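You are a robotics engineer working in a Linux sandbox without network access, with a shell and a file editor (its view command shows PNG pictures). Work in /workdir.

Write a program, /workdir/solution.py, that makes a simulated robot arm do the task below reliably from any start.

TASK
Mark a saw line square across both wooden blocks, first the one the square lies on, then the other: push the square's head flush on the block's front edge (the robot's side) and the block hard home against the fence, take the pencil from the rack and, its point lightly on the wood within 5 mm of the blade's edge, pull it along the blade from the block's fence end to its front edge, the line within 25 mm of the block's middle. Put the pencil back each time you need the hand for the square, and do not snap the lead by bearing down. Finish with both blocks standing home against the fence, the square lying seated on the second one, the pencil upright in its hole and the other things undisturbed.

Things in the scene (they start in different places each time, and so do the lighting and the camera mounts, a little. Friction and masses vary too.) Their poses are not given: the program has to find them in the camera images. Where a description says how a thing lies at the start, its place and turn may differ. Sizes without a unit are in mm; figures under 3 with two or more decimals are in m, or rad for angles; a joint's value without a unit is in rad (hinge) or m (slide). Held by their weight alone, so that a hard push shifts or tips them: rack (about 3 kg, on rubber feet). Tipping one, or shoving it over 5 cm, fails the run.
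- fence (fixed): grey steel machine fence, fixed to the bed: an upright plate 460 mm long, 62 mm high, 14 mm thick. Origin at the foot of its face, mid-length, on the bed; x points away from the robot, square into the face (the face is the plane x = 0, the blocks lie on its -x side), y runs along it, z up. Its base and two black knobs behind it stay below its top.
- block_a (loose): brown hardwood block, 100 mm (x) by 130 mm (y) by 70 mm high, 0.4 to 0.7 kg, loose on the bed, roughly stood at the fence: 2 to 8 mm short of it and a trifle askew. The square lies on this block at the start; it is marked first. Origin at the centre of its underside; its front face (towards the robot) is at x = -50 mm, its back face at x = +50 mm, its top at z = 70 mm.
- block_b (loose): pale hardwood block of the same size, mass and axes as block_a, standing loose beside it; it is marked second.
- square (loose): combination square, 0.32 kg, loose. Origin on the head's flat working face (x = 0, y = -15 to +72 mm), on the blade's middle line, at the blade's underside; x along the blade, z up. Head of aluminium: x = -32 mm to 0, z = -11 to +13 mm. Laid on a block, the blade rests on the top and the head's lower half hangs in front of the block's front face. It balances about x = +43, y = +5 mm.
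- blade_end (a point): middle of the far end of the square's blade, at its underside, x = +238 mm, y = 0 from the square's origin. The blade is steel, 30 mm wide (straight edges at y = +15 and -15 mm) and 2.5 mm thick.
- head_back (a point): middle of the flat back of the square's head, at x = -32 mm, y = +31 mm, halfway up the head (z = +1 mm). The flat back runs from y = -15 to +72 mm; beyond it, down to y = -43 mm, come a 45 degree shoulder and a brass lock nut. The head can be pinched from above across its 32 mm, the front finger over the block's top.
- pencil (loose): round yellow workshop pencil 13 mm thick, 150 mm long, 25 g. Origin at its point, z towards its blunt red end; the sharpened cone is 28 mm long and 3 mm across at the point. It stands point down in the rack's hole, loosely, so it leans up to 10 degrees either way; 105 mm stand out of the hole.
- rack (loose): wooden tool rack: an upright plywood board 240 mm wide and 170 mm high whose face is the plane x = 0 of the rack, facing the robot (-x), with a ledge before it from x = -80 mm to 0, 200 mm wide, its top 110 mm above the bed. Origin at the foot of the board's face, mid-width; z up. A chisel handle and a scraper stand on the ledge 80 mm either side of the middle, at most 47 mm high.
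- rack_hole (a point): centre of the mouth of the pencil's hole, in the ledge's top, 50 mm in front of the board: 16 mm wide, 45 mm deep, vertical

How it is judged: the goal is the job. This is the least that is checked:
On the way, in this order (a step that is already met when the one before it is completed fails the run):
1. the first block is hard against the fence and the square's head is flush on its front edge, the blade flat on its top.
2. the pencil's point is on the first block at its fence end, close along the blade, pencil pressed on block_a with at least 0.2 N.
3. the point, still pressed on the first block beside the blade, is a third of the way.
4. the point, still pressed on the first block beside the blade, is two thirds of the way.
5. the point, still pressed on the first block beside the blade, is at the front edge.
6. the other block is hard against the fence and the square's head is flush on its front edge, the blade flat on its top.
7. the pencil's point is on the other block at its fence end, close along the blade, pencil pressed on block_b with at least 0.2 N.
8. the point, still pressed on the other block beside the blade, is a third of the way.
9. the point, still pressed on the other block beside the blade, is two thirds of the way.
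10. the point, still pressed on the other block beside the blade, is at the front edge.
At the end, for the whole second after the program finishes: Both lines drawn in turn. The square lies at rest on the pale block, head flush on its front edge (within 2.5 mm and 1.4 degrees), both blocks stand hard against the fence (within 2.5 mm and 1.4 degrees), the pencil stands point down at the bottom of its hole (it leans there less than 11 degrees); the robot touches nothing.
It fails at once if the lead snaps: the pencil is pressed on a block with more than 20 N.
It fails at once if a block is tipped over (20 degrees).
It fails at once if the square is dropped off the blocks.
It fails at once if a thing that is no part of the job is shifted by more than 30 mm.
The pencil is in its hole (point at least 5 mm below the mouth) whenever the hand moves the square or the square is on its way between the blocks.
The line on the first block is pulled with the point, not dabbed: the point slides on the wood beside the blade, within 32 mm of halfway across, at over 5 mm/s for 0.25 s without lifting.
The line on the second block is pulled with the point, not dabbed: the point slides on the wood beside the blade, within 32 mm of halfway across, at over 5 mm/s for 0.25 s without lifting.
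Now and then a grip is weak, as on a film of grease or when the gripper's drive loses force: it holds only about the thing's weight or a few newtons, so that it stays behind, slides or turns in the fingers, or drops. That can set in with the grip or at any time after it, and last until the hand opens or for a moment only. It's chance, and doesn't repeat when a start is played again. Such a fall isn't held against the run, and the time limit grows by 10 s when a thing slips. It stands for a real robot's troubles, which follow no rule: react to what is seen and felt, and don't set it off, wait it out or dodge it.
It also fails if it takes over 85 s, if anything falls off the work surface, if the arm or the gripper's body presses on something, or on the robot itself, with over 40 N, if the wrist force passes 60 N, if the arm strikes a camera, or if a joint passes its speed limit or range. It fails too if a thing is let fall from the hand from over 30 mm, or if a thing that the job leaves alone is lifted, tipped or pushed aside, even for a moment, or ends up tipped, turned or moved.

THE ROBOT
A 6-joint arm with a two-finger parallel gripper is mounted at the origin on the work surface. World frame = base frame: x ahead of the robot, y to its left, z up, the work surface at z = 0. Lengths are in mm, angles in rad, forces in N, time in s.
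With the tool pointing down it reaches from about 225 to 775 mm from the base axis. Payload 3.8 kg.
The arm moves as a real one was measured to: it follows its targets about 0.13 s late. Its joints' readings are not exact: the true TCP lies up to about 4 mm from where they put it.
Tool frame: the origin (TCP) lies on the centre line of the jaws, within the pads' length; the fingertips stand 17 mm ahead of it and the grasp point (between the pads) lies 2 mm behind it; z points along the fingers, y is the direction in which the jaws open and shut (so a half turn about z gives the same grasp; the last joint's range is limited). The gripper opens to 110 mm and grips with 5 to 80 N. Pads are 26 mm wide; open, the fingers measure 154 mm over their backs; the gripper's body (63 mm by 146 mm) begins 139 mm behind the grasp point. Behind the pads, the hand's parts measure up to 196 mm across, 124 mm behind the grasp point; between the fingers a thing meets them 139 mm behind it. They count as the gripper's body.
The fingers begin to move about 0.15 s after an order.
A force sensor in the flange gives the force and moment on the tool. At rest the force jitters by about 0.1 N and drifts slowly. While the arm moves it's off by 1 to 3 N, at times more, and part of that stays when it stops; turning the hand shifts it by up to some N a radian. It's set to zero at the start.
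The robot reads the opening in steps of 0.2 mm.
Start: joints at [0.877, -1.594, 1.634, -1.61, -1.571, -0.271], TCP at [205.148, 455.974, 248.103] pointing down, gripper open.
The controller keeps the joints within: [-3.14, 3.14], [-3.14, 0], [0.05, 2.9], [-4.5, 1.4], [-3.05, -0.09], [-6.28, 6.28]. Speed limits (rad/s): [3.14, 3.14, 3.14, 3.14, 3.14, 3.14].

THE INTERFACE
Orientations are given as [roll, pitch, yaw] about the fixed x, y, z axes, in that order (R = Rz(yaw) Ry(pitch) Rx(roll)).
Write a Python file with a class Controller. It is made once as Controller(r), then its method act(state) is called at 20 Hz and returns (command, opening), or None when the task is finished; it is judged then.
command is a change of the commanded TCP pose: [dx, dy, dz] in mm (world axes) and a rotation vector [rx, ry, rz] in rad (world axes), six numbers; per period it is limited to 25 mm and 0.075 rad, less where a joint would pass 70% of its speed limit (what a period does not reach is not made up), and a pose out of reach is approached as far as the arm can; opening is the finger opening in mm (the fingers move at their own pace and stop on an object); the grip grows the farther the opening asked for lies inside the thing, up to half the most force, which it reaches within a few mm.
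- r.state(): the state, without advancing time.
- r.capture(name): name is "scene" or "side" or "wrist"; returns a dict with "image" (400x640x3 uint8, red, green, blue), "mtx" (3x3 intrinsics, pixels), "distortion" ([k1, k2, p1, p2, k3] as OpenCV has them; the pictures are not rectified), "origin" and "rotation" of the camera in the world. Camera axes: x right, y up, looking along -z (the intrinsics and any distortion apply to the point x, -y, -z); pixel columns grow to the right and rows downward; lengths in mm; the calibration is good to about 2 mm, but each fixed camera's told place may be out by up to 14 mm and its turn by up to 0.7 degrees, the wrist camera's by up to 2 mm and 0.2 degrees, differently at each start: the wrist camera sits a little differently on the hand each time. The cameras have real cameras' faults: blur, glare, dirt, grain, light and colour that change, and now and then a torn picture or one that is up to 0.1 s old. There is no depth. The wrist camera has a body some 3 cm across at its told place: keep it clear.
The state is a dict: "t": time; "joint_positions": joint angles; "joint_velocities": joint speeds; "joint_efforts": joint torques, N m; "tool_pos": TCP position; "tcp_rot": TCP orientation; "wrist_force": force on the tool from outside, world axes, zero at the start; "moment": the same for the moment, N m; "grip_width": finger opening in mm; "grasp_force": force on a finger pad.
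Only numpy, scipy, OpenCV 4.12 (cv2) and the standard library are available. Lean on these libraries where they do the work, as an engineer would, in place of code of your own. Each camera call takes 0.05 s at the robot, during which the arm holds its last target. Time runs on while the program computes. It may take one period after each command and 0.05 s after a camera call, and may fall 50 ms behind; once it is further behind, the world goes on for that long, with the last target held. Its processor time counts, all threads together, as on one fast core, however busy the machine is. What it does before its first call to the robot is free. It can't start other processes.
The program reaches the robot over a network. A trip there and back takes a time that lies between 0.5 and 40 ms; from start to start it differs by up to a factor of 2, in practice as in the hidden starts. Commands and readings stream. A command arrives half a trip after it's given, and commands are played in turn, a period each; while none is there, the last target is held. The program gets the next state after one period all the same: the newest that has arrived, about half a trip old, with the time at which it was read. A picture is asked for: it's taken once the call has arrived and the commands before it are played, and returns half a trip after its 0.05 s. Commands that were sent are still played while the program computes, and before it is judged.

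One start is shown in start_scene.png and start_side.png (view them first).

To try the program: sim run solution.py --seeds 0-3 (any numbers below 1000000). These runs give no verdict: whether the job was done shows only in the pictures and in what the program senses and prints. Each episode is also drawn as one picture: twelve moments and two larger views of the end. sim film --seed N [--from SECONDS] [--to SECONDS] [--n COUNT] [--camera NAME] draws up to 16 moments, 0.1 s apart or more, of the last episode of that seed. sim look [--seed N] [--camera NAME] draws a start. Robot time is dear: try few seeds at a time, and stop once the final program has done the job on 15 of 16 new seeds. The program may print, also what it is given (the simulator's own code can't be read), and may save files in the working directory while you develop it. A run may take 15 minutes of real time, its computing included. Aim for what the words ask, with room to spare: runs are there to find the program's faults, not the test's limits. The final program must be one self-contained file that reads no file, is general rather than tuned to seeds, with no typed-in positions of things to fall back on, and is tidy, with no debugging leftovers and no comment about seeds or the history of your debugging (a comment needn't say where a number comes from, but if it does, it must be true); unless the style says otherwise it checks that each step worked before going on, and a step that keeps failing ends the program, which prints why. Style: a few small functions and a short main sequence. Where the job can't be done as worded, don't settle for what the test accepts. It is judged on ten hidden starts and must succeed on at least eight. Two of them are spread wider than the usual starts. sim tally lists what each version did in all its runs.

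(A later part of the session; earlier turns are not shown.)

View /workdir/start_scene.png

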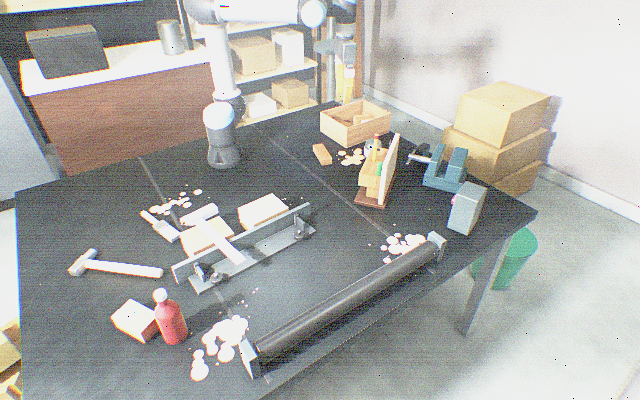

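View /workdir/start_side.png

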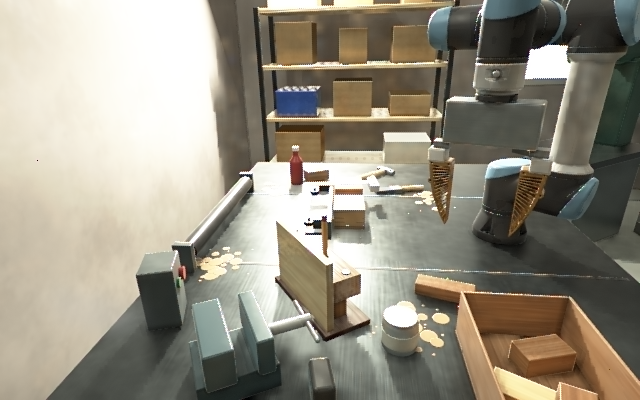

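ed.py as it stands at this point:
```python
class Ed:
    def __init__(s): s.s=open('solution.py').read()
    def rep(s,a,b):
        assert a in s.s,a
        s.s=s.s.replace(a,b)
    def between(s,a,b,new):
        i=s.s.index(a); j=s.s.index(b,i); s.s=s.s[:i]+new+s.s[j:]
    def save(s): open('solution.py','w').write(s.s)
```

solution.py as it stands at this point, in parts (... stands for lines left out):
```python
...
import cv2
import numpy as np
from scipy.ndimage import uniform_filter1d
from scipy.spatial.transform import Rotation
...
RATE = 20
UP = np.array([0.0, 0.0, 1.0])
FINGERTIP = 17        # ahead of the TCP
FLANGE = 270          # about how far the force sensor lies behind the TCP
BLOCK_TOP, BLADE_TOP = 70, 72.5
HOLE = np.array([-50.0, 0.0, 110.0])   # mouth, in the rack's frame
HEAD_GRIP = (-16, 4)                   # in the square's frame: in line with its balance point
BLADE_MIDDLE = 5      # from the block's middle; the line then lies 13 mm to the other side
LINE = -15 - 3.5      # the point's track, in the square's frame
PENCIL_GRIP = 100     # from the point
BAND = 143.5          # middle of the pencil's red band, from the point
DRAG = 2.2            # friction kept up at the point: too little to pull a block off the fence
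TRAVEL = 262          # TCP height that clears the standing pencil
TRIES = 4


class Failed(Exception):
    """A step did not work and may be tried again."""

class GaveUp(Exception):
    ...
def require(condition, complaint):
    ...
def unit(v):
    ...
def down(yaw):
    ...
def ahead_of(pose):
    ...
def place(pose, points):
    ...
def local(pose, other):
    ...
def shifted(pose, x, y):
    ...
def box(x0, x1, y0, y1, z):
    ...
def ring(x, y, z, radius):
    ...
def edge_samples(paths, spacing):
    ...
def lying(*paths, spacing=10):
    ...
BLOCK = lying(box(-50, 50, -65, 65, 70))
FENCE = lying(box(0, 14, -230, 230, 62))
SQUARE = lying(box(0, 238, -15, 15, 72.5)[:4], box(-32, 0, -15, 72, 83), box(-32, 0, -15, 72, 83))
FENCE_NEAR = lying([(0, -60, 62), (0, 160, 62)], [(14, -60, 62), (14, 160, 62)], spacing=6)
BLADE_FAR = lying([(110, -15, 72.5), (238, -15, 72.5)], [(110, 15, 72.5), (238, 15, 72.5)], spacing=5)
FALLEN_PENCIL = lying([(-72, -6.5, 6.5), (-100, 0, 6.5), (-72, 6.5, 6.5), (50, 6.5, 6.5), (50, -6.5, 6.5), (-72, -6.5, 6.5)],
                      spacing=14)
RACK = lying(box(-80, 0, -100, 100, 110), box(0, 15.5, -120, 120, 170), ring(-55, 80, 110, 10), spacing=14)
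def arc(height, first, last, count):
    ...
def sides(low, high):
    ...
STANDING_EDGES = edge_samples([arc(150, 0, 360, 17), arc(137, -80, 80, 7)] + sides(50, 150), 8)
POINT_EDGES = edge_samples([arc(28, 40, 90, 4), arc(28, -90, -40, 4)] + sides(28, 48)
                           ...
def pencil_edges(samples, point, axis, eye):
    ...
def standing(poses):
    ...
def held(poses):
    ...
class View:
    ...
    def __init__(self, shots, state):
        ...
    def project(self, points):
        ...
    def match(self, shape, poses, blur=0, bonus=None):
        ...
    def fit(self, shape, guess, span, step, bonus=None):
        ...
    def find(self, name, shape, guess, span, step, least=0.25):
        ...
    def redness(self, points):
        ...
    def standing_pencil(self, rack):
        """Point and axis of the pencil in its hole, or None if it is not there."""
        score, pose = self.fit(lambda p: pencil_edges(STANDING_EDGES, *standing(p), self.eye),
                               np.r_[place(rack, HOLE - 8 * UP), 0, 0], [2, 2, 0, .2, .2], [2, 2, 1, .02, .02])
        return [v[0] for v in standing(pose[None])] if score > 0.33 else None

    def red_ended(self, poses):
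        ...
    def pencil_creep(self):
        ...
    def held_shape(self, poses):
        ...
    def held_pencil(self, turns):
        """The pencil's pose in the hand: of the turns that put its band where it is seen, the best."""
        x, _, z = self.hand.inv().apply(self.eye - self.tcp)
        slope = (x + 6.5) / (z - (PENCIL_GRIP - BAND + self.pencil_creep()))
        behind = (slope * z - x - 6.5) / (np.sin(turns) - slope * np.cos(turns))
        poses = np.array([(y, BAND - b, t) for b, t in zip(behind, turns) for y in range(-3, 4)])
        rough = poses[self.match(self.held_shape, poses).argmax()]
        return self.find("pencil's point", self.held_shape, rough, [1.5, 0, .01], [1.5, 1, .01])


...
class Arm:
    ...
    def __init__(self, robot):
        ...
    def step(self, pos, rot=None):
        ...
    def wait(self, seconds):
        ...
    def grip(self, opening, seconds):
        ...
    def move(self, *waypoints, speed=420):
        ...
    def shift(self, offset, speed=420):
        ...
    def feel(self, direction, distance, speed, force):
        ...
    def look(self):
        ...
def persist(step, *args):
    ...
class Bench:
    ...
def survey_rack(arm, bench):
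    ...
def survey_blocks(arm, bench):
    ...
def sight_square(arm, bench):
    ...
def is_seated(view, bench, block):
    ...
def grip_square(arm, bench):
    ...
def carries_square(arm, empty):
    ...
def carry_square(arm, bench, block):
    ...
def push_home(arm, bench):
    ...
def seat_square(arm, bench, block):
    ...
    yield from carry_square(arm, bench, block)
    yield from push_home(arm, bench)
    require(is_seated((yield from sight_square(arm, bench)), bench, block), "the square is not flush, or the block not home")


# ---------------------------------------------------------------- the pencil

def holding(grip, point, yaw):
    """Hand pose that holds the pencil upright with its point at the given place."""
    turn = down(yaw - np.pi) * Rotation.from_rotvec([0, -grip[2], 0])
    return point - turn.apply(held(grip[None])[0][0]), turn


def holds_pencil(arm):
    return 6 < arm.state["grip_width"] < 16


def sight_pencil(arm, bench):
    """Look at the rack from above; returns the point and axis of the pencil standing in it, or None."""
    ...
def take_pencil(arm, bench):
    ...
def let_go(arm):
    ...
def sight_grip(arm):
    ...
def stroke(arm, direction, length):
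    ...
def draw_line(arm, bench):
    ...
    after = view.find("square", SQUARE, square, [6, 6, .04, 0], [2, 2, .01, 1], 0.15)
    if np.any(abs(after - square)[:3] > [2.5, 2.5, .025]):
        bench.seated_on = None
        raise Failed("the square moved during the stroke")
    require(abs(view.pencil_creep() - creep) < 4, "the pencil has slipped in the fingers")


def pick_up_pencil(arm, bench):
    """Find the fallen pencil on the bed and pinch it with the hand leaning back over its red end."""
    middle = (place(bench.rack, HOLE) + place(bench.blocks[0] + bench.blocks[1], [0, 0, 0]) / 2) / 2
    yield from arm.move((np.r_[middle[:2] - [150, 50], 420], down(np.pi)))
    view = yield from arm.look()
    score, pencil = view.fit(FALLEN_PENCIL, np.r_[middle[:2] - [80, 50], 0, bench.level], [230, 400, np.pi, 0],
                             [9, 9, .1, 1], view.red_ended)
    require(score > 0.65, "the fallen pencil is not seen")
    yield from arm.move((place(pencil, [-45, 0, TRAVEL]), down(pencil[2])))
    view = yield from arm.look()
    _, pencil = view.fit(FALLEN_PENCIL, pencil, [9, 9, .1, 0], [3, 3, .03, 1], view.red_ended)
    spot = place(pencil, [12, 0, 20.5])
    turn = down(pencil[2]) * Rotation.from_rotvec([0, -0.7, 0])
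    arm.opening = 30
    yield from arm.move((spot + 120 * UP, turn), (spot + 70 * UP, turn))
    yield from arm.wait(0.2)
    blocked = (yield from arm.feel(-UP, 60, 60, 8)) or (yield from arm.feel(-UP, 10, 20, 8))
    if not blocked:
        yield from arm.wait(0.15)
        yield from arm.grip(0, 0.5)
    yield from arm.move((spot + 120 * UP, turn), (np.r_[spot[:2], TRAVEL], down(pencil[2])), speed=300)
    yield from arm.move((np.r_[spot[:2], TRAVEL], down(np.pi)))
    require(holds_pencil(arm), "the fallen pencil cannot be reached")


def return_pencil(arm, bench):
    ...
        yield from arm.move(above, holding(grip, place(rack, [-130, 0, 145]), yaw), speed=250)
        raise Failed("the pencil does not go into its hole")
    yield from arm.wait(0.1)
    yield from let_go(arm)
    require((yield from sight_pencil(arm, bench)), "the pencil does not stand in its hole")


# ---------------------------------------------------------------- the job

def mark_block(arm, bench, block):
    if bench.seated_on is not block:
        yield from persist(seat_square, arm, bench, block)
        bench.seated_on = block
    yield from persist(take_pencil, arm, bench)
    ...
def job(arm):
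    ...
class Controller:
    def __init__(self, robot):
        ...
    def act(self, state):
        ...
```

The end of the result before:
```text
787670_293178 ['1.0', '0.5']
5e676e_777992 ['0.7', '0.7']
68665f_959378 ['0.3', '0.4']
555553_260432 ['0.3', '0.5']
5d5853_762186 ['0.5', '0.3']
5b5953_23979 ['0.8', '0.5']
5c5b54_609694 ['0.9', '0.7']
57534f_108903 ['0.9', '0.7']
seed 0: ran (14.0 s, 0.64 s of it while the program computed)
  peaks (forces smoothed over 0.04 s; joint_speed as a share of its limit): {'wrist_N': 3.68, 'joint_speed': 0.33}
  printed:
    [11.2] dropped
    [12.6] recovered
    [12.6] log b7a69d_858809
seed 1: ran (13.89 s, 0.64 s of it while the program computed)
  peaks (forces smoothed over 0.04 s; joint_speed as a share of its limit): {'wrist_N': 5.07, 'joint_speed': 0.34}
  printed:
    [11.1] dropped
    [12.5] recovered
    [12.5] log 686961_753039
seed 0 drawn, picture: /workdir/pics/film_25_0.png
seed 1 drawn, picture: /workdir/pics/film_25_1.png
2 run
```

```bash
cd /workdir; python3 rep.py b7a69d_858809 fits; python3 rep.py 686961_753039 fits; python3 rep.py b7a69d_858809 pics 2 4; cp m.png m2.png;  python3 rep.py 686961_753039 pics 2 4; python3 -c "
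import cv2,numpy as np
cv2.imwrite('m.png',np.vstack([cv2.imread('m2.png')[:,:1280],cv2.imread('m.png')[:,:1280],cv2.resize(cv2.imread('pics/film_25_0.png')[675:],(1280,480))]))"
```

View /workdir/m.png

```text
0 1.4 survey_rack rack 0.67 491.6 425.5 0.819 0.000
1 3.2 survey_blocks block 0.73 542.1 25.4 0.069 0.000 | block 0.63 552.9 -179.5 0.068 0.000 | block 0.23 539.0 159.9 0.032 0.000 | fence 0.61 601.2 -61.6 0.054 0.000 | square 0.58 469.5 15.4 0.262 0.000 | square 0.14 499.2 -129.2 0.137 0.000
2 5.4 sight_pencil rack 0.41 491.0 425.8 0.823 -1.6 | pencil 0.54 455.0 389.2 100.4 0.021 -0.004
3 7.4 take_pencil 
4 12.6 sight_pencil rack 0.43 491.6 425.4 0.824 -1.6 | pencil 0.74 459.6 390.7 100.4 0.142 0.183
0 1.4 survey_rack rack 0.70 512.4 434.1 0.769 0.000
1 3.1 survey_blocks block 0.84 502.7 -16.4 0.063 0.000 | block 0.63 515.6 -236.8 0.057 0.000 | block 0.14 502.1 118.2 -0.013 0.000 | fence 0.64 564.1 -118.5 0.056 0.000 | square 0.21 458.7 -69.1 0.068 0.000 | square 0.78 446.1 -244.7 0.034 0.000
2 5.3 sight_pencil rack 0.51 511.9 434.4 0.768 -1.6 | pencil 0.44 477.3 401.7 100.4 -0.013 -0.020
3 7.3 take_pencil 
4 12.5 sight_pencil rack 0.51 512.0 434.3 0.769 -1.6 | pencil 0.71 478.0 401.6 100.4 0.156 0.173
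```

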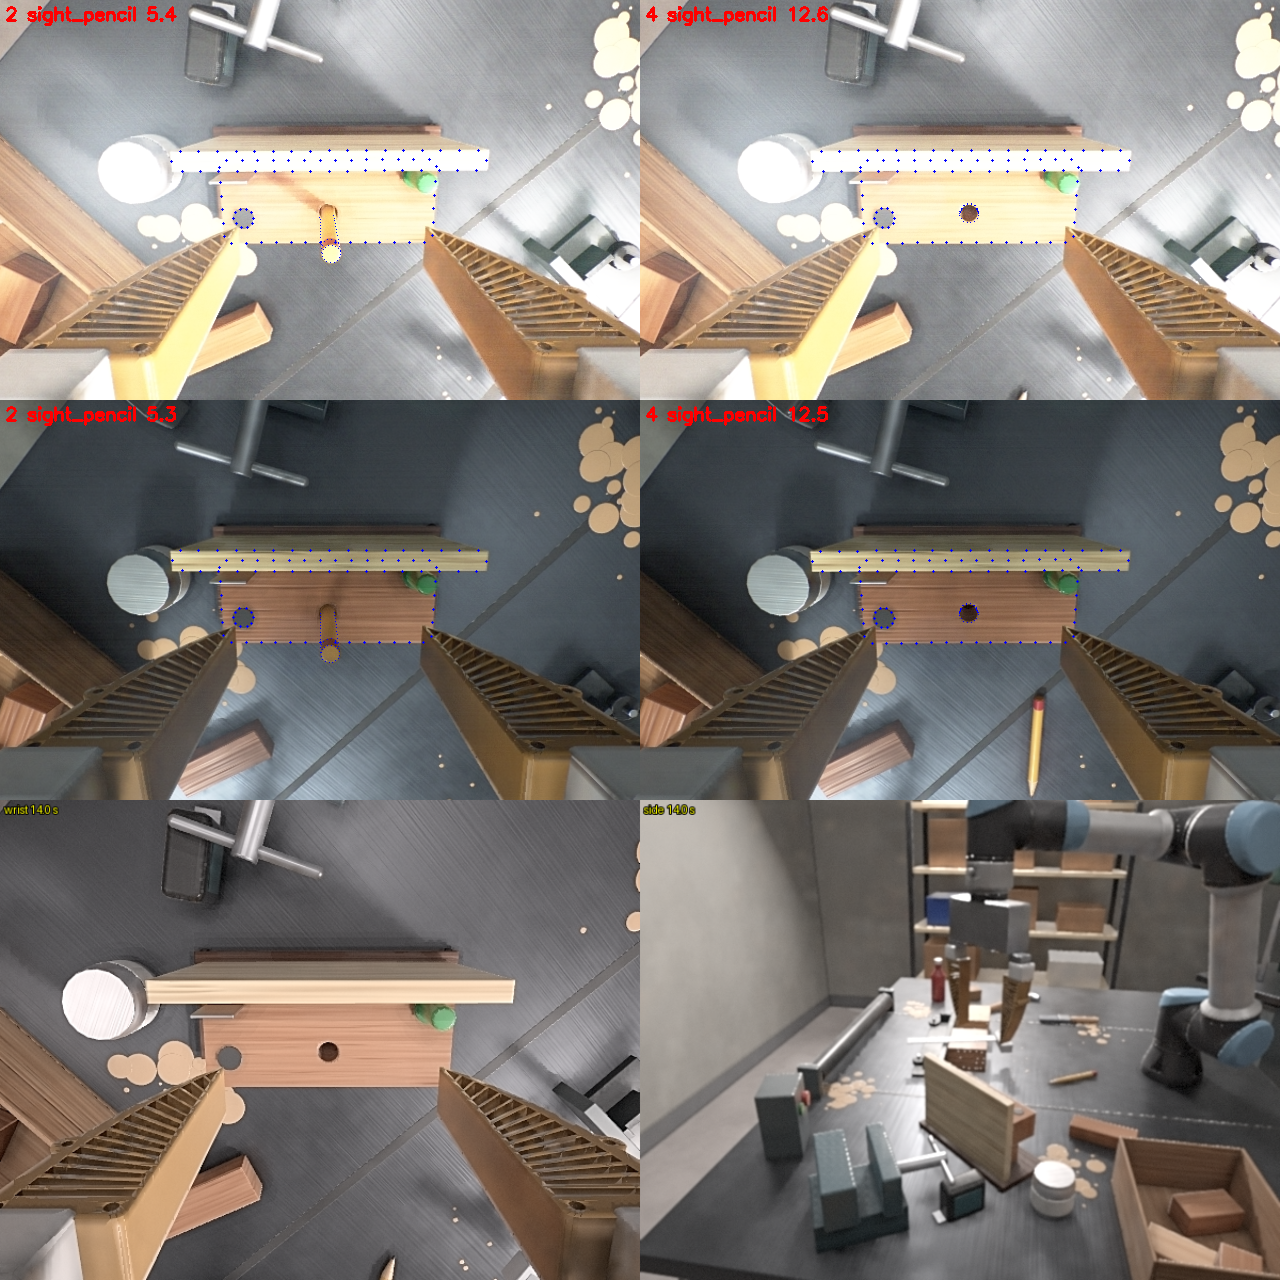

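```bash
cd /workdir; cat > t8.py <<'E'
from solution import *
import pickle,glob
for f in glob.glob('d/r_*'):
    o=[]
    for v in pickle.load(open(f,'rb'))['views']:
        if v['who']=='sight_pencil':
            w=View(v['shots'],v['state']); r=v['fits'][0][2]
            s,p=w.fit(lambda p: pencil_edges(STANDING_EDGES,*standing(p),w.eye),np.r_[place(r,HOLE-8*UP),0,0],[2,2,0,.2,.2],[2,2,1,.02,.02],lambda p:-1.*(np.hypot(p[:,3],p[:,4])>.19))
            pt,ax=standing(p[None]); sh=w.redness((pt+np.array([55,65,75,150.])[:,None]*ax)[None]).mean(); le=w.redness(place(r,[[(-50,y,110) for y in (-50,-35,35,50)]])).mean()
            o.append('%.2f l%.2f %.3f %.3f'%(s,np.hypot(*p[3:]),sh,sh-le))
    print(f[4:],' | '.join(o))
E
python3 t8.py
```

```text
68665f_959378.pkl 0.59 l0.02 -0.031 -0.035 | 0.65 l0.08 -0.036 -0.037 | 0.65 l0.05 -0.038 -0.045
787670_293178.pkl 0.62 l0.01 -0.037 -0.052 | 0.62 l0.04 -0.033 -0.044 | 0.64 l0.01 -0.037 -0.055
5e676e_777992.pkl 0.53 l0.02 -0.057 -0.075 | 0.62 l0.04 -0.063 -0.080 | 0.56 l0.01 -0.056 -0.076
555553_260432.pkl 0.53 l0.02 -0.012 -0.055 | 0.57 l0.06 -0.014 -0.058 | 0.55 l0.06 -0.015 -0.059
5b5953_23979.pkl 0.58 l0.01 -0.055 -0.067 | 0.59 l0.08 -0.053 -0.060 | 0.58 l0.03 -0.050 -0.060
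636259_314299.pkl 0.66 l0.03 -0.057 -0.041 | 0.61 l0.07 -0.052 -0.048 | 0.66 l0.02 -0.055 -0.053
54504f_697881.pkl 
57534f_108903.pkl 0.62 l0.02 -0.037 -0.074 | 0.62 l0.04 -0.030 -0.072 | 0.61 l0.02 -0.037 -0.077
b7a69d_858809.pkl 0.54 l0.02 -0.086 -0.047 | 0.32 l0.19 0.060 0.100
54504f_982480.pkl 0.62 l0.02 -0.037 -0.065 | 0.64 l0.02 -0.030 -0.057 | 0.65 l0.08 -0.033 -0.060
686961_753039.pkl 0.44 l0.02 -0.019 -0.060 | 0.27 l0.19 0.077 0.037
5d5853_762186.pkl 0.59 l0.03 -0.031 -0.062 | 0.66 l0.10 -0.033 -0.060 | 0.67 l0.08 -0.035 -0.064
72716c_683336.pkl 0.51 l0.02 -0.033 -0.062
49413b_33538.pkl 0.58 l0.03 -0.012 -0.060 | 0.64 l0.02 -0.013 -0.060 | 0.59 l0.05 -0.014 -0.063
5c5b54_609694.pkl 0.54 l0.03 -0.038 -0.083 | 0.54 l0.06 -0.044 -0.085 | 0.52 l0.04 -0.035 -0.077 | 0.53 l0.04 -0.037 -0.082 | 0.55 l0.04 -0.033 -0.078
```

```bash
cd /workdir; python3 - <<'E'
from ed import Ed
e=Ed()
e.rep('''[2, 2, 1, .02, .02])
        return [v[0] for v in standing(pose[None])] if score > 0.33 else None
''','''[2, 2, 1, .02, .02],
                               lambda p: np.where(np.hypot(p[:, 3], p[:, 4]) > 0.19, -1, 0))
        (point,), (axis,) = standing(pose[None])
        shaft = point + np.outer([55, 65, 75, 150], axis)
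        ledge = place(rack, [HOLE + (0, y, 0) for y in (-50, -35, 35, 50)])
        on_shaft, on_ledge = self.redness(np.array([shaft, ledge])).mean(1)
        return (point, axis) if score > 0.25 and on_shaft < on_ledge else None
''')
e.save()
E
cat solution.py drop_tail.py dev_tail.py > devdrop.py; sim run devdrop.py --seeds 0-2
```

```text
seed 0: ran (35.13 s, 1.37 s of it while the program computed)
  peaks (forces smoothed over 0.04 s; joint_speed as a share of its limit): {'wrist_N': 12.39, 'joint_speed': 0.56}
  printed:
    [11.2] dropped
    [25.5] return_pencil: the pencil does not go into its hole
    [33.7] recovered
    [33.7] log b7a69d_843120
seed 1: ran (55.82 s, 3.34 s of it while the program computed)
  peaks (forces smoothed over 0.04 s; joint_speed as a share of its limit): {'wrist_N': 4.93, 'joint_speed': 0.7}
  printed:
    [11.1] dropped
    [23.6] return_pencil: the fallen pencil cannot be reached
    [35.9] return_pencil: the fallen pencil cannot be reached
    [45.1] return_pencil: the fallen pencil cannot be reached
    [54.5] return_pencil: the fallen pencil cannot be reached
    [54.5] return_pencil failed 4 times
    [54.5] log 686961_594000
seed 2: ran (51.13 s, 3.49 s of it while the program computed)
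  peaks (forces smoothed over 0.04 s; joint_speed as a share of its limit): {'wrist_N': 18.43, 'joint_speed': 0.69}
  printed:
    [8.2] take_pencil: the pencil did not come up with the hand
    [14.6] dropped
    [23.2] return_pencil: the fallen pencil cannot be reached
    [32.0] return_pencil: the fallen pencil cannot be reached
    [40.8] return_pencil: the fallen pencil cannot be reached
    [49.8] return_pencil: the fallen pencil cannot be reached
    [49.8] return_pencil failed 4 times
    [49.8] log 72716c_2033
seed 0 drawn, picture: /workdir/pics/film_28_0.png
seed 1 drawn, picture: /workdir/pics/film_28_1.png
seed 2 drawn, picture: /workdir/pics/film_28_2.png
3 run
```

```bash
cd /workdir; for k in b7a69d_843120 686961_594000 72716c_2033; do python3 rep.py $k fits | tail -n +5; done; python3 rep.py b7a69d_843120 pics 5 6 7; cp m.png m0.png; python3 rep.py 686961_594000 pics 5 6 8; cp m.png m1.png; python3 rep.py 72716c_2033 pics 7 8 10; python3 -c "
import cv2,numpy as np
cv2.imwrite('m.png',np.vstack([cv2.imread(f) for f in ('m0.png','m1.png','m.png')]))"; python3 rep.py 686961_594000 ticks 17.5 21.5 3;  python3 rep.py 72716c_2033 ticks 19.5 22 2; python3 rep.py b7a69d_843120 ticks 23.5 25.5 2
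```

View /workdir/m.png

```text
4 12.6 sight_pencil rack 0.43 491.5 425.5 0.825 -1.6 | pencil 0.32 459.6 390.7 100.4 0.120 0.147
5 14.2 pick_up_pencil fallen 1.32 252.9 205.1 2.4 -1.6
6 16.1 pick_up_pencil fallen 1.02 255.2 207.2 2.3 -1.6
7 22.6 sight_grip pencil 0.59 1.6 108.0 -0.827
8 27.5 sight_grip pencil 0.61 1.3 108.6 -0.820
9 33.7 sight_pencil rack 0.43 491.5 425.5 0.825 -1.6 | pencil 0.58 459.6 389.7 100.4 -0.158 0.087
4 12.6 sight_pencil rack 0.51 511.9 434.4 0.768 -1.6 | pencil 0.27 477.9 401.7 100.4 0.125 0.143
5 14.2 pick_up_pencil fallen 1.33 404.6 200.3 0.727 -1.6
6 17.2 pick_up_pencil fallen 1.32 409.1 198.2 0.725 -1.6
7 24.8 sight_pencil rack 0.52 511.6 434.5 0.772 -1.6 | pencil 0.25 477.8 401.6 100.4 0.125 0.143
8 26.4 pick_up_pencil fallen 1.33 407.0 199.0 0.710 -1.6
9 29.5 pick_up_pencil fallen 1.33 410.6 196.1 0.707 -1.6
10 37.1 sight_pencil rack 0.52 511.8 434.5 0.770 -1.6 | pencil 0.27 477.9 401.6 100.4 0.125 0.143
11 38.7 pick_up_pencil fallen 1.31 391.9 256.9 -3.1 -1.6
12 40.5 pick_up_pencil fallen 1.27 388.6 256.7 -3.1 -1.6
13 46.4 sight_pencil rack 0.50 511.8 434.6 0.764 -1.6 | pencil 0.18 477.7 402.0 100.4 0.138 0.131
14 48.0 pick_up_pencil fallen 1.31 391.5 257.0 -3.1 -1.6
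15 49.9 pick_up_pencil fallen 1.27 388.7 256.8 -3.1 -1.6
4 8.9 sight_pencil rack 0.55 576.8 331.1 0.644 -1.6 | pencil 0.51 534.8 301.2 100.4 0.009 0.011
5 10.9 take_pencil 
6 16.0 sight_pencil rack 0.56 576.8 331.3 0.645 -1.6 | pencil 0.27 538.8 303.2 100.4 0.150 0.116
7 17.6 pick_up_pencil fallen 1.34 228.8 104.1 -2.9 -1.6
8 19.5 pick_up_pencil fallen 1.33 228.8 104.3 -2.9 -1.6
9 24.8 sight_pencil rack 0.58 576.6 331.3 0.645 -1.6 | pencil 0.03 536.9 303.2 100.4 0.184 -0.001
10 26.5 pick_up_pencil fallen 1.34 228.8 104.1 -2.9 -1.6
11 28.3 pick_up_pencil fallen 1.33 228.9 104.3 -2.9 -1.6
12 33.6 sight_pencil rack 0.58 576.3 331.1 0.644 -1.6 | pencil 0.04 537.1 303.0 100.4 0.174 0.001
13 35.3 pick_up_pencil fallen 1.34 230.0 104.6 -2.9 -1.6
14 37.1 pick_up_pencil fallen 1.33 228.7 104.3 -2.9 -1.6
15 42.4 sight_pencil rack 0.58 576.5 331.0 0.644 -1.6 | pencil 0.03 537.1 303.0 100.4 0.177 -0.000
16 44.1 pick_up_pencil fallen 1.34 229.7 104.5 -2.9 -1.6
17 46.0 pick_up_pencil fallen 1.33 228.5 104.3 -2.9 -1.6
17.50 ['pick_up_pencil', 'move'] [389.16 184.2  213.54] [-13.78 -10.72  36.09] [-4.77  7.2   1.03] [-0.04  0.14  0.14] 90.1 0.0
17.65 ['pick_up_pencil', 'move'] [402.77 194.54 178.39] [-16.24 -12.81  43.18] [-4.06  7.7   0.33] [ 0.39 -0.35  0.15] 37.3 0.0
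17.80 ['pick_up_pencil', 'move'] [414.33 203.32 139.05] [-14.27 -11.26  47.95] [-2.99  9.17 -0.26] [ 0.8  -0.75  0.13] 30.3 0.0
17.95 ['pick_up_pencil', 'move'] [418.06 206.15  99.41] [-5.63 -4.69 48.66] [-1.11 10.73 -2.04] [ 1.23 -1.21  0.12] 30.1 0.0
18.10 ['pick_up_pencil', 'wait'] [418.06 206.15  88.9 ] [-0.67 -0.54 18.94] [-0.64  9.99 -3.98] [ 1.46 -1.46  0.1 ] 30.1 0.0
18.25 ['pick_up_pencil', 'wait'] [418.06 206.15  88.9 ] [-0.3  -0.11  1.99] [-1.85  9.67 -2.69] [ 1.34 -1.3   0.1 ] 30.1 0.0
18.40 ['pick_up_pencil', 'feel'] [418.06 206.15  79.9 ] [0.02 0.01 8.6 ] [-2.1   9.41 -1.2 ] [ 1.19 -1.15  0.1 ] 30.1 0.0
18.55 ['pick_up_pencil', 'feel'] [418.06 206.15  70.9 ] [ 0.04  0.01 10.8 ] [-2.47  9.51 -1.57] [ 1.25 -1.2   0.11] 30.1 0.0
18.70 ['pick_up_pencil', 'feel'] [418.06 206.15  61.9 ] [ 0.02  0.01 10.98] [-2.22  9.63 -1.74] [ 1.26 -1.2   0.1 ] 30.1 0.0
18.85 ['pick_up_pencil', 'feel'] [418.06 206.15  52.9 ] [ 0.02  0.01 11.  ] [-1.87  9.75 -1.57] [ 1.25 -1.21  0.1 ] 30.1 0.0
19.00 ['pick_up_pencil', 'feel'] [418.06 206.15  43.9 ] [ 0.01  0.01 11.  ] [-2.47  9.72 -2.19] [ 1.25 -1.21  0.1 ] 30.1 0.0
19.15 ['pick_up_pencil', 'feel'] [418.06 206.15  34.9 ] [ 0.02  0.01 11.  ] [-2.67  9.13 -2.34] [ 1.25 -1.21  0.1 ] 30.1 0.0
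19.30 ['pick_up_pencil', 'feel'] [418.06 206.15  27.9 ] [ 0.02 -0.    9.  ] [-2.4   9.51 -2.45] [ 1.26 -1.2   0.09] 30.1 0.0
19.45 ['pick_up_pencil', 'feel'] [418.06 206.15  24.9 ] [-0.06 -0.02  4.42] [-2.45  8.87 -2.05] [ 1.28 -1.23  0.09] 30.1 0.0
19.60 ['pick_up_pencil', 'feel'] [418.06 206.15  21.9 ] [-0.02 -0.01  3.72] [-2.5   9.5  -1.62] [ 1.26 -1.21  0.1 ] 30.1 0.0
19.75 ['pick_up_pencil', 'feel'] [418.06 206.15  18.9 ] [-0.01 -0.    3.67] [-2.69  9.06 -2.1 ] [ 1.26 -1.2   0.09] 30.1 0.0
19.90 ['pick_up_pencil', 'wait'] [418.06 206.15  18.9 ] [-0.03 -0.01  0.84] [-2.37  9.48 -2.36] [ 1.26 -1.2   0.1 ] 30.1 0.1
20.05 ['grip', 'wait'] [418.06 206.15  18.9 ] [-0.02 -0.02  0.12] [-2.51  9.49 -0.92] [ 1.11 -1.04  0.09] 30.1 0.6
20.20 ['grip', 'wait'] [418.06 206.15  18.9 ] [-0.   -0.02  0.08] [-1.87  8.85 -0.6 ] [ 1.03 -1.08  0.18] 11.2 4.2
20.35 ['grip', 'wait'] [418.06 206.15  18.9 ] [ 0.01 -0.02  0.08] [-2.33  9.3  -0.74] [ 1.07 -1.01  0.1 ] 9.0 40.2
20.50 ['pick_up_pencil', 'move'] [418.06 206.15  27.9 ] [ 0.01 -0.01 -8.89] [-2.24  9.32 -1.22] [ 1.13 -1.09  0.1 ] 11.0 3.7
20.65 ['pick_up_pencil', 'move'] [418.06 206.15  63.9 ] [ -0.27  -0.14 -37.82] [-2.19  9.25 -2.01] [ 1.02 -1.01  0.11] 7.1 2.8
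20.80 ['pick_up_pencil', 'move'] [418.06 206.15 108.9 ] [ -0.06  -0.02 -53.11] [-2.26  8.85 -3.68] [ 1.31 -1.29  0.1 ] 0.5 0.0
20.95 ['pick_up_pencil', 'move'] [418.06 206.15 150.14] [  0.44   0.14 -51.36] [-2.02  9.16 -3.36] [ 1.29 -1.25  0.1 ] 0.5 0.0
21.10 ['pick_up_pencil', 'move'] [418.06 206.15 186.38] [  0.61   0.29 -46.02] [-1.56 10.3  -2.92] [ 1.25 -1.21  0.11] 0.5 0.0
21.25 ['pick_up_pencil', 'move'] [418.06 206.15 221.99] [  0.45   0.21 -44.06] [-2.81  9.01 -2.55] [ 0.91 -0.86  0.13] 0.5 0.0
21.40 ['pick_up_pencil', 'move'] [418.06 206.15 252.24] [  0.24   0.08 -38.26] [-3.48  7.99 -0.47] [ 0.53 -0.49  0.14] 0.5 0.0
19.58 ['pick_up_pencil', 'move'] [266.14 113.1  246.34] [ 6.41  1.46 13.85] [-0.43 -0.96  0.81] [ 0.05 -0.12  0.02] 110.0 0.0
19.68 ['pick_up_pencil', 'move'] [256.51 110.83 225.25] [14.38  3.3  30.9 ] [ 0.8  -1.4   1.43] [ 0.07 -0.21  0.01] 108.3 0.0
19.78 ['pick_up_pencil', 'move'] [245.82 108.3  201.82] [19.01  4.46 42.6 ] [ 0.66 -1.08  2.26] [ 0.03 -0.1   0.01] 77.7 0.0
19.88 ['pick_up_pencil', 'move'] [235.13 105.78 178.39] [18.55  4.85 47.35] [-2.4  -0.79  0.56] [-0.13  0.56  0.02] 40.4 0.0
19.98 ['pick_up_pencil', 'move'] [225.11 103.41 153.79] [17.08  4.67 54.63] [-3.37 -1.7  -2.03] [-0.2   1.13  0.06] 31.3 0.0
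20.08 ['pick_up_pencil', 'move'] [218.97 101.96 123.49] [15.4   3.26 75.31] [-2.5  -2.47  0.53] [-0.4   1.01 -0.02] 30.1 0.0
20.18 ['pick_up_pencil', 'move'] [217.11 101.52  99.41] [17.49  8.2  85.13] [-3.1  -1.2   2.75] [-0.3   1.08  0.03] 30.1 0.0
20.28 ['pick_up_pencil', 'move'] [217.11 101.52  88.9 ] [25.48 15.45 70.1 ] [-1.21 -0.89 -1.22] [-0.16  1.11  0.07] 30.1 0.0
20.38 ['pick_up_pencil', 'wait'] [217.11 101.52  88.9 ] [28.86 19.26 48.04] [-1.4  -0.8  -2.19] [-0.24  1.3   0.05] 30.1 0.0
20.48 ['pick_up_pencil', 'wait'] [217.11 101.52  88.9 ] [29.83 20.16 37.91] [-1.25 -0.62 -1.  ] [-0.28  1.24  0.03] 30.1 0.0
20.58 ['pick_up_pencil', 'feel'] [217.11 101.52  82.9 ] [30.14 20.28 41.58] [-1.43 -1.17 -0.54] [-0.28  1.18  0.03] 30.1 0.0
20.68 ['pick_up_pencil', 'feel'] [217.11 101.52  76.9 ] [30.24 20.29 45.5 ] [-1.2  -0.88  0.5 ] [-0.25  1.13  0.03] 30.1 0.0
20.78 ['pick_up_pencil', 'feel'] [217.11 101.52  70.9 ] [30.22 20.27 46.61] [-1.38 -1.   -0.14] [-0.28  1.17  0.01] 30.1 0.0
20.88 ['pick_up_pencil', 'feel'] [217.11 101.52  64.9 ] [30.29 20.18 46.88] [-1.42 -1.55  0.34] [-0.32  1.15 -0.01] 30.1 0.0
20.98 ['pick_up_pencil', 'feel'] [217.11 101.52  58.9 ] [30.25 20.35 46.74] [-1.08 -1.19  0.02] [-0.28  1.17  0.02] 30.1 0.0
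21.08 ['pick_up_pencil', 'feel'] [217.11 101.52  52.9 ] [30.32 20.54 46.69] [-0.98 -1.    0.17] [-0.28  1.16  0.02] 30.1 0.0
21.18 ['pick_up_pencil', 'feel'] [217.11 101.52  46.9 ] [30.49 20.74 46.68] [-2.06 -1.14  0.33] [-0.28  1.17  0.03] 30.1 0.0
21.28 ['pick_up_pencil', 'feel'] [217.11 101.52  40.9 ] [30.71 20.96 46.67] [-1.58 -0.74 -0.06] [-0.28  1.16  0.02] 30.1 0.0
21.38 ['pick_up_pencil', 'feel'] [217.11 101.52  34.9 ] [30.98 21.2  46.68] [-1.28 -1.08 -0.17] [-0.28  1.16  0.02] 30.1 0.0
21.48 ['pick_up_pencil', 'feel'] [217.11 101.52  28.9 ] [31.27 21.46 46.7 ] [-1.62 -1.37  0.41] [-0.27  1.17  0.04] 30.1 0.0
21.58 ['pick_up_pencil', 'feel'] [217.11 101.52  26.9 ] [31.58 21.74 42.72] [-1.83 -1.39 -0.07] [-0.28  1.17  0.03] 30.1 0.0
21.68 ['pick_up_pencil', 'feel'] [217.11 101.52  24.9 ] [32.06 22.13 40.05] [4.45 1.86 7.15] [ 0.5  -0.11 -0.09] 30.1 0.0
21.78 ['pick_up_pencil', 'move'] [217.11 101.52  33.9 ] [32.58 22.35 28.8 ] [ 9.62  3.88 12.13] [ 1.08 -1.11 -0.21] 30.1 0.0
21.88 ['pick_up_pencil', 'move'] [217.11 101.52  54.9 ] [32.42 22.29  7.67] [-1.34 -2.32 -1.64] [-0.32  1.35  0.02] 30.1 0.0
21.98 ['pick_up_pencil', 'move'] [217.11 101.52  84.9 ] [ 32.12  22.23 -13.15] [-1.23 -1.65 -2.6 ] [-0.32  1.31  0.04] 30.1 0.0
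23.56 ['return_pencil', 'move'] [394.38 320.39 249.  ] [-4.27 -4.37 -1.56] [ 5.12 -4.61 -3.15] [-0.58 -1.36  0.09] 9.0 40.0
23.66 ['return_pencil', 'move'] [396.41 322.58 249.62] [-4.29 -4.37 -1.57] [ 3.87 -5.68 -3.92] [-0.73 -1.48  0.11] 9.0 40.0
23.76 ['return_pencil', 'move'] [398.44 324.78 250.24] [-4.32 -4.37 -1.57] [ 4.14 -5.74 -3.38] [-0.89 -1.57  0.12] 9.0 40.0
23.86 ['return_pencil', 'move'] [400.95 327.5  250.77] [-4.83 -4.9  -1.43] [ 3.99 -6.78 -4.2 ] [-1.08 -1.63  0.14] 9.0 40.0
23.96 ['return_pencil', 'move'] [408.42 335.57 250.37] [-10.23 -10.73  -0.44] [ 4.29 -7.67 -5.03] [-1.27 -1.67  0.17] 9.0 40.0
24.06 ['return_pencil', 'move'] [421.84 350.08 248.85] [-20.06 -21.54   1.51] [ 1.83 -9.12 -5.79] [-1.57 -1.58  0.34] 9.0 40.0
24.16 ['return_pencil', 'move'] [438.75 368.37 246.67] [-28.95 -31.37   3.34] [ 1.49 -9.66 -4.64] [-1.69 -1.55  0.38] 9.0 40.0
24.26 ['return_pencil', 'move'] [450.91 381.52 238.64] [-27.73 -30.54  10.14] [ 2.72 -9.28 -5.28] [-1.65 -1.59  0.3 ] 9.0 40.0
24.36 ['return_pencil', 'move'] [456.31 387.36 229.55] [-17.91 -20.03  16.12] [ 2.42 -7.63 -3.82] [-1.42 -1.62  0.08] 9.0 40.0
24.46 ['return_pencil', 'move'] [456.48 387.54 223.38] [-6.88 -7.79 14.8 ] [ 2.74 -7.53 -5.1 ] [-1.44 -1.75  0.  ] 9.0 40.0
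24.56 ['return_pencil', 'wait'] [456.48 387.54 223.38] [-1.74 -1.89  6.26] [ 3.11 -7.32 -4.96] [-1.54 -1.76  0.05] 9.0 40.0
24.66 ['return_pencil', 'wait'] [456.48 387.54 223.38] [-0.49 -0.4   1.28] [ 2.37 -7.71 -5.24] [-1.6  -1.7   0.17] 9.0 40.0
24.76 ['return_pencil', 'feel'] [456.48 387.54 220.98] [-0.15 -0.05  2.64] [ 1.59 -8.09 -3.56] [-1.36 -1.31  0.23] 9.0 40.0
24.86 ['return_pencil', 'move'] [456.48 387.54 222.28] [-0.02  0.12  0.78] [ 2.15 -8.4   1.71] [-0.53 -0.31  0.29] 9.0 40.0
24.96 ['return_pencil', 'move'] [454.68 385.6  232.36] [  1.74   2.41 -10.22] [ 1.49 -8.2   8.34] [0.69 1.02 0.3 ] 9.0 40.0
25.06 ['return_pencil', 'move'] [446.11 376.34 243.3 ] [ 10.12  10.96 -18.82] [ 3.18 -7.93 -6.44] [-1.65 -1.81  0.11] 9.0 40.0
25.16 ['return_pencil', 'move'] [430.84 359.82 247.69] [ 22.39  24.21 -14.9 ] [ 3.47 -7.62 -5.49] [-1.49 -1.8   0.01] 9.0 40.0
25.26 ['return_pencil', 'move'] [414.96 342.65 249.73] [29.62 31.85 -7.71] [ 4.1  -7.46 -4.31] [-1.36 -1.69 -0.02] 9.0 40.0
25.36 ['return_pencil', 'move'] [405.18 332.07 251.  ] [25.28 26.92 -3.97] [ 2.58 -8.27 -4.51] [-1.55 -1.63  0.17] 9.0 40.0
25.46 ['return_pencil', 'move'] [402.16 328.8  251.38] [14.1  14.86 -1.77] [ 1.56 -8.67 -5.33] [-1.66 -1.55  0.34] 9.0 40.0
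```

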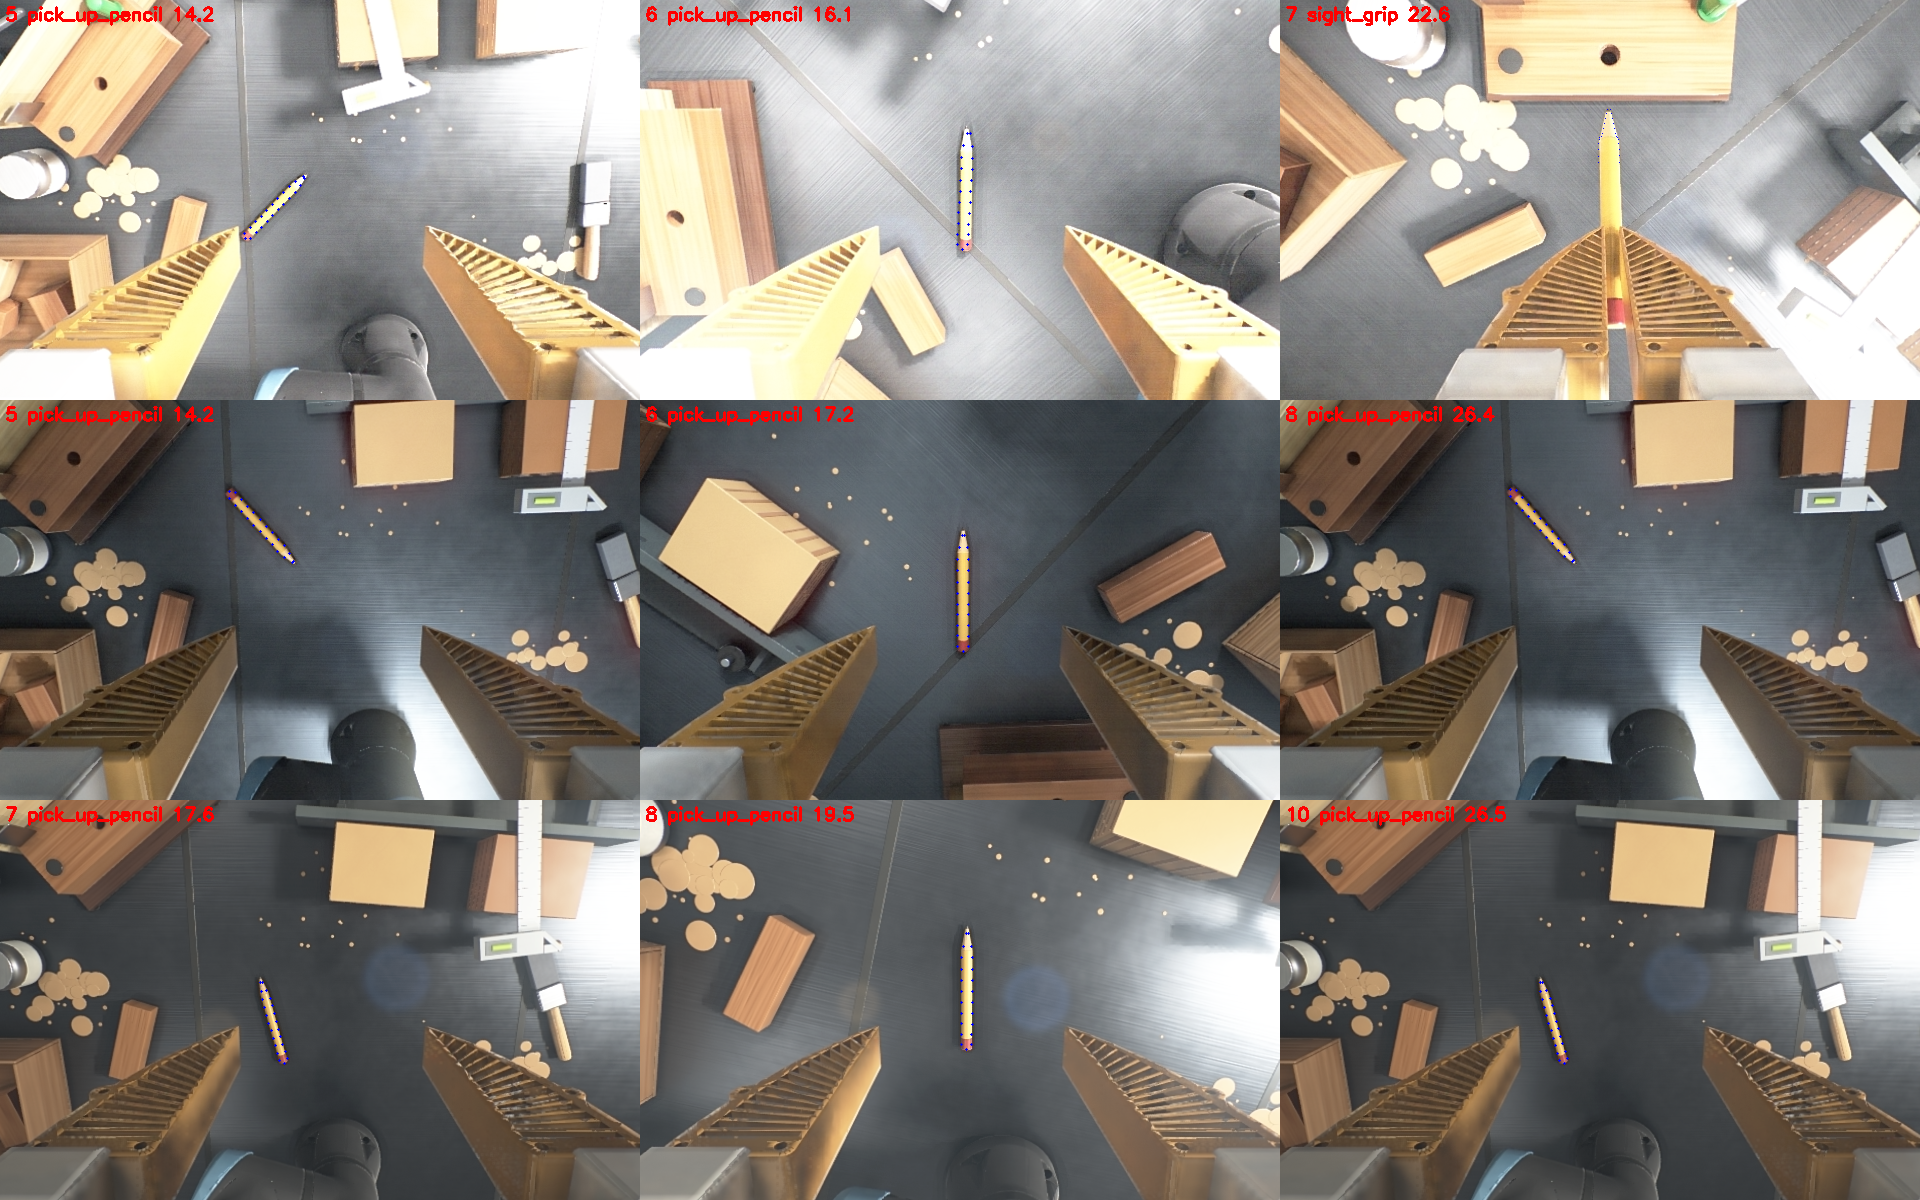

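```bash
cd /workdir; python3 - <<'E'
from ed import Ed
e=Ed()
e.rep('''        """The pencil's pose in the hand: of the turns that put its band where it is seen, the best."""''','''        """The grip (point in the tool frame, turn): the best of those with the band where it is seen."""''')
e.rep('''        return self.find("pencil's point", self.held_shape, rough, [1.5, 0, .01], [1.5, 1, .01])
''','''        pose = self.find("pencil's point", self.held_shape, rough, [1.5, 0, .01], [1.5, 1, .01])
        return held(pose[None])[0][0], pose[2]
''')
e.between("def holding(","def holds_pencil(",'''def holding(grip, target, yaw):
    """Hand pose that holds the pencil upright with its point at the target."""
    point, turn = grip
    hand = down(yaw - np.pi) * Rotation.from_rotvec([0, -turn, 0])
    return target - hand.apply(point), hand


''')
e.between("def pick_up_pencil(","# ---------------------------------------------------------------- the job",'''def find_fallen_pencil(arm, bench, clearing):
    """Search the bed from high above, then look closely with the jaws turned across the pencil."""
    yield from arm.move((place(clearing, [0, 25, 430]), down(np.pi)))
    view = yield from arm.look()
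    score, pencil = view.fit(FALLEN_PENCIL, np.r_[clearing[:2] + [70, 0], np.pi, bench.level], [230, 400, np.pi, 0],
                             [9, 9, .1, 1], view.red_ended)
    require(score > 0.65, "the fallen pencil is not seen")
    yield from arm.move((place(pencil, [-45, 0, TRAVEL]), down(pencil[2])))
    view = yield from arm.look()
    return view.fit(FALLEN_PENCIL, pencil, [9, 9, .1, 0], [3, 3, .03, 1], view.red_ended)[1]


def lower_to_bed(arm, pencil):
    """Bring the upright hand's fingertips down to a lying pencil; False if something is in the way."""
    yield from arm.move((place(pencil, [0, 0, 130]), down(pencil[2])), (place(pencil, [0, 0, 75]), down(pencil[2])))
    yield from arm.wait(0.15)
    blocked = yield from arm.feel(-UP, 75 - FINGERTIP - 2, 70, 8)
    yield from arm.wait(0.1)
    return not blocked


def pick_up_pencil(arm, bench):
    """Lay the fallen pencil in the open and grip it anew with the hand leaning; returns that grip."""
    middle = (2 * place(bench.rack, HOLE)[:2] + bench.blocks[0][:2] + bench.blocks[1][:2]) / 4
    clearing = np.r_[middle - [160, 50], 1.5 * np.pi, bench.level]
    pencil = yield from find_fallen_pencil(arm, bench, clearing)
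    arm.opening = 30
    if (yield from lower_to_bed(arm, pencil)):
        yield from arm.grip(0, 0.4)
    yield from arm.move((place(pencil, [0, 0, 130]), arm.rot),
                        (place(clearing, [0, 0, 150]), down((pencil[2] + clearing[2]) / 2)))
    yield from arm.move((arm.pos, down(clearing[2])))
    require(holds_pencil(arm), "the fallen pencil did not come up")
    require((yield from lower_to_bed(arm, clearing)), "there is no room to lay the pencil down")
    yield from arm.grip(20, 0.25)
    spot, hand = place(clearing, [12, 0, 21.5]), arm.rot * Rotation.from_rotvec([0, -LEAN, 0])
    yield from arm.move((arm.pos + 6 * UP, None), (spot + 3 * UP, hand), (spot, hand))
    yield from arm.grip(0, 0.5)
    yield from arm.shift(130 * UP, speed=250)
    require(holds_pencil(arm), "the fallen pencil did not come up")
    return hand.inv().apply(place(clearing, [-PENCIL_GRIP, 0, 6.5]) - spot), LEAN - np.pi / 2


def return_pencil(arm, bench):
    """Stand the pencil in its hole, however it sits in the hand, fetching it first if it fell."""
    if holds_pencil(arm):
        yield from arm.move((np.r_[arm.pos[:2], max(arm.pos[2], 230)], arm.rot),
                            (place(bench.rack, [-150, 0, 245]), down(bench.rack[2] - np.pi)), speed=380)
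        _, grip = yield from sight_grip(arm)
    elif (yield from sight_pencil(arm, bench)):
        return
    else:
        grip = yield from pick_up_pencil(arm, bench)
    yaw = bench.rack[2] - np.pi / 2 * (abs(grip[1]) > 0.3)   # a steeply leaning hand comes from the side
    front, above, mouth = (holding(grip, place(bench.rack, HOLE + d), yaw) for d in ([-85, 0, 35], 28 * UP, 7 * UP))
    yield from arm.move(front, above, mouth, speed=300)
    yield from arm.wait(0.2)
    if (yield from arm.feel(-UP, 18, 25, 6)) or (yield from arm.feel(-UP, 26, 45, 12)):
        yield from arm.move(above, front, speed=250)
        raise Failed("the pencil does not go into its hole")
    yield from arm.wait(0.1)
    yield from let_go(arm)
    require((yield from sight_pencil(arm, bench)), "the pencil does not stand in its hole")


''')
e.rep("TRAVEL = 262 ","LEAN = 0.7            # of the hand, when it takes the pencil from the bed\nTRAVEL = 262 ")
e.save()
E
cat solution.py drop_tail.py dev_tail.py > devdrop.py; sim run devdrop.py --seeds 0-2
```

```text
seed 0: ran (32.78 s, 1.34 s of it while the program computed)
  peaks (forces smoothed over 0.04 s; joint_speed as a share of its limit): {'wrist_N': 3.76, 'joint_speed': 0.63}
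  printed:
    [11.2] dropped
    [31.4] recovered
    [31.4] log b7a69d_866981
seed 1: ran (41.78 s, 2.06 s of it while the program computed)
  peaks (forces smoothed over 0.04 s; joint_speed as a share of its limit): {'wrist_N': 9.22, 'joint_speed': 0.7}
  printed:
    [11.1] dropped
    [23.0] return_pencil: the fallen pencil did not come up
    [38.8] return_pencil: the fallen pencil did not come up
    [40.4] recovered
    [40.4] log 686961_692494
seed 2: ran (36.99 s, 1.99 s of it while the program computed)
  peaks (forces smoothed over 0.04 s; joint_speed as a share of its limit): {'wrist_N': 8.39, 'joint_speed': 0.7}
  printed:
    [10.9] dropped
    [20.5] return_pencil: the fallen pencil did not come up
    [34.0] return_pencil: the fallen pencil did not come up
    [35.6] recovered
    [35.6] log 72716c_616915
seed 0 drawn, picture: /workdir/pics/film_31_0.png
seed 1 drawn, picture: /workdir/pics/film_31_1.png
seed 2 drawn, picture: /workdir/pics/film_31_2.png
3 run
```

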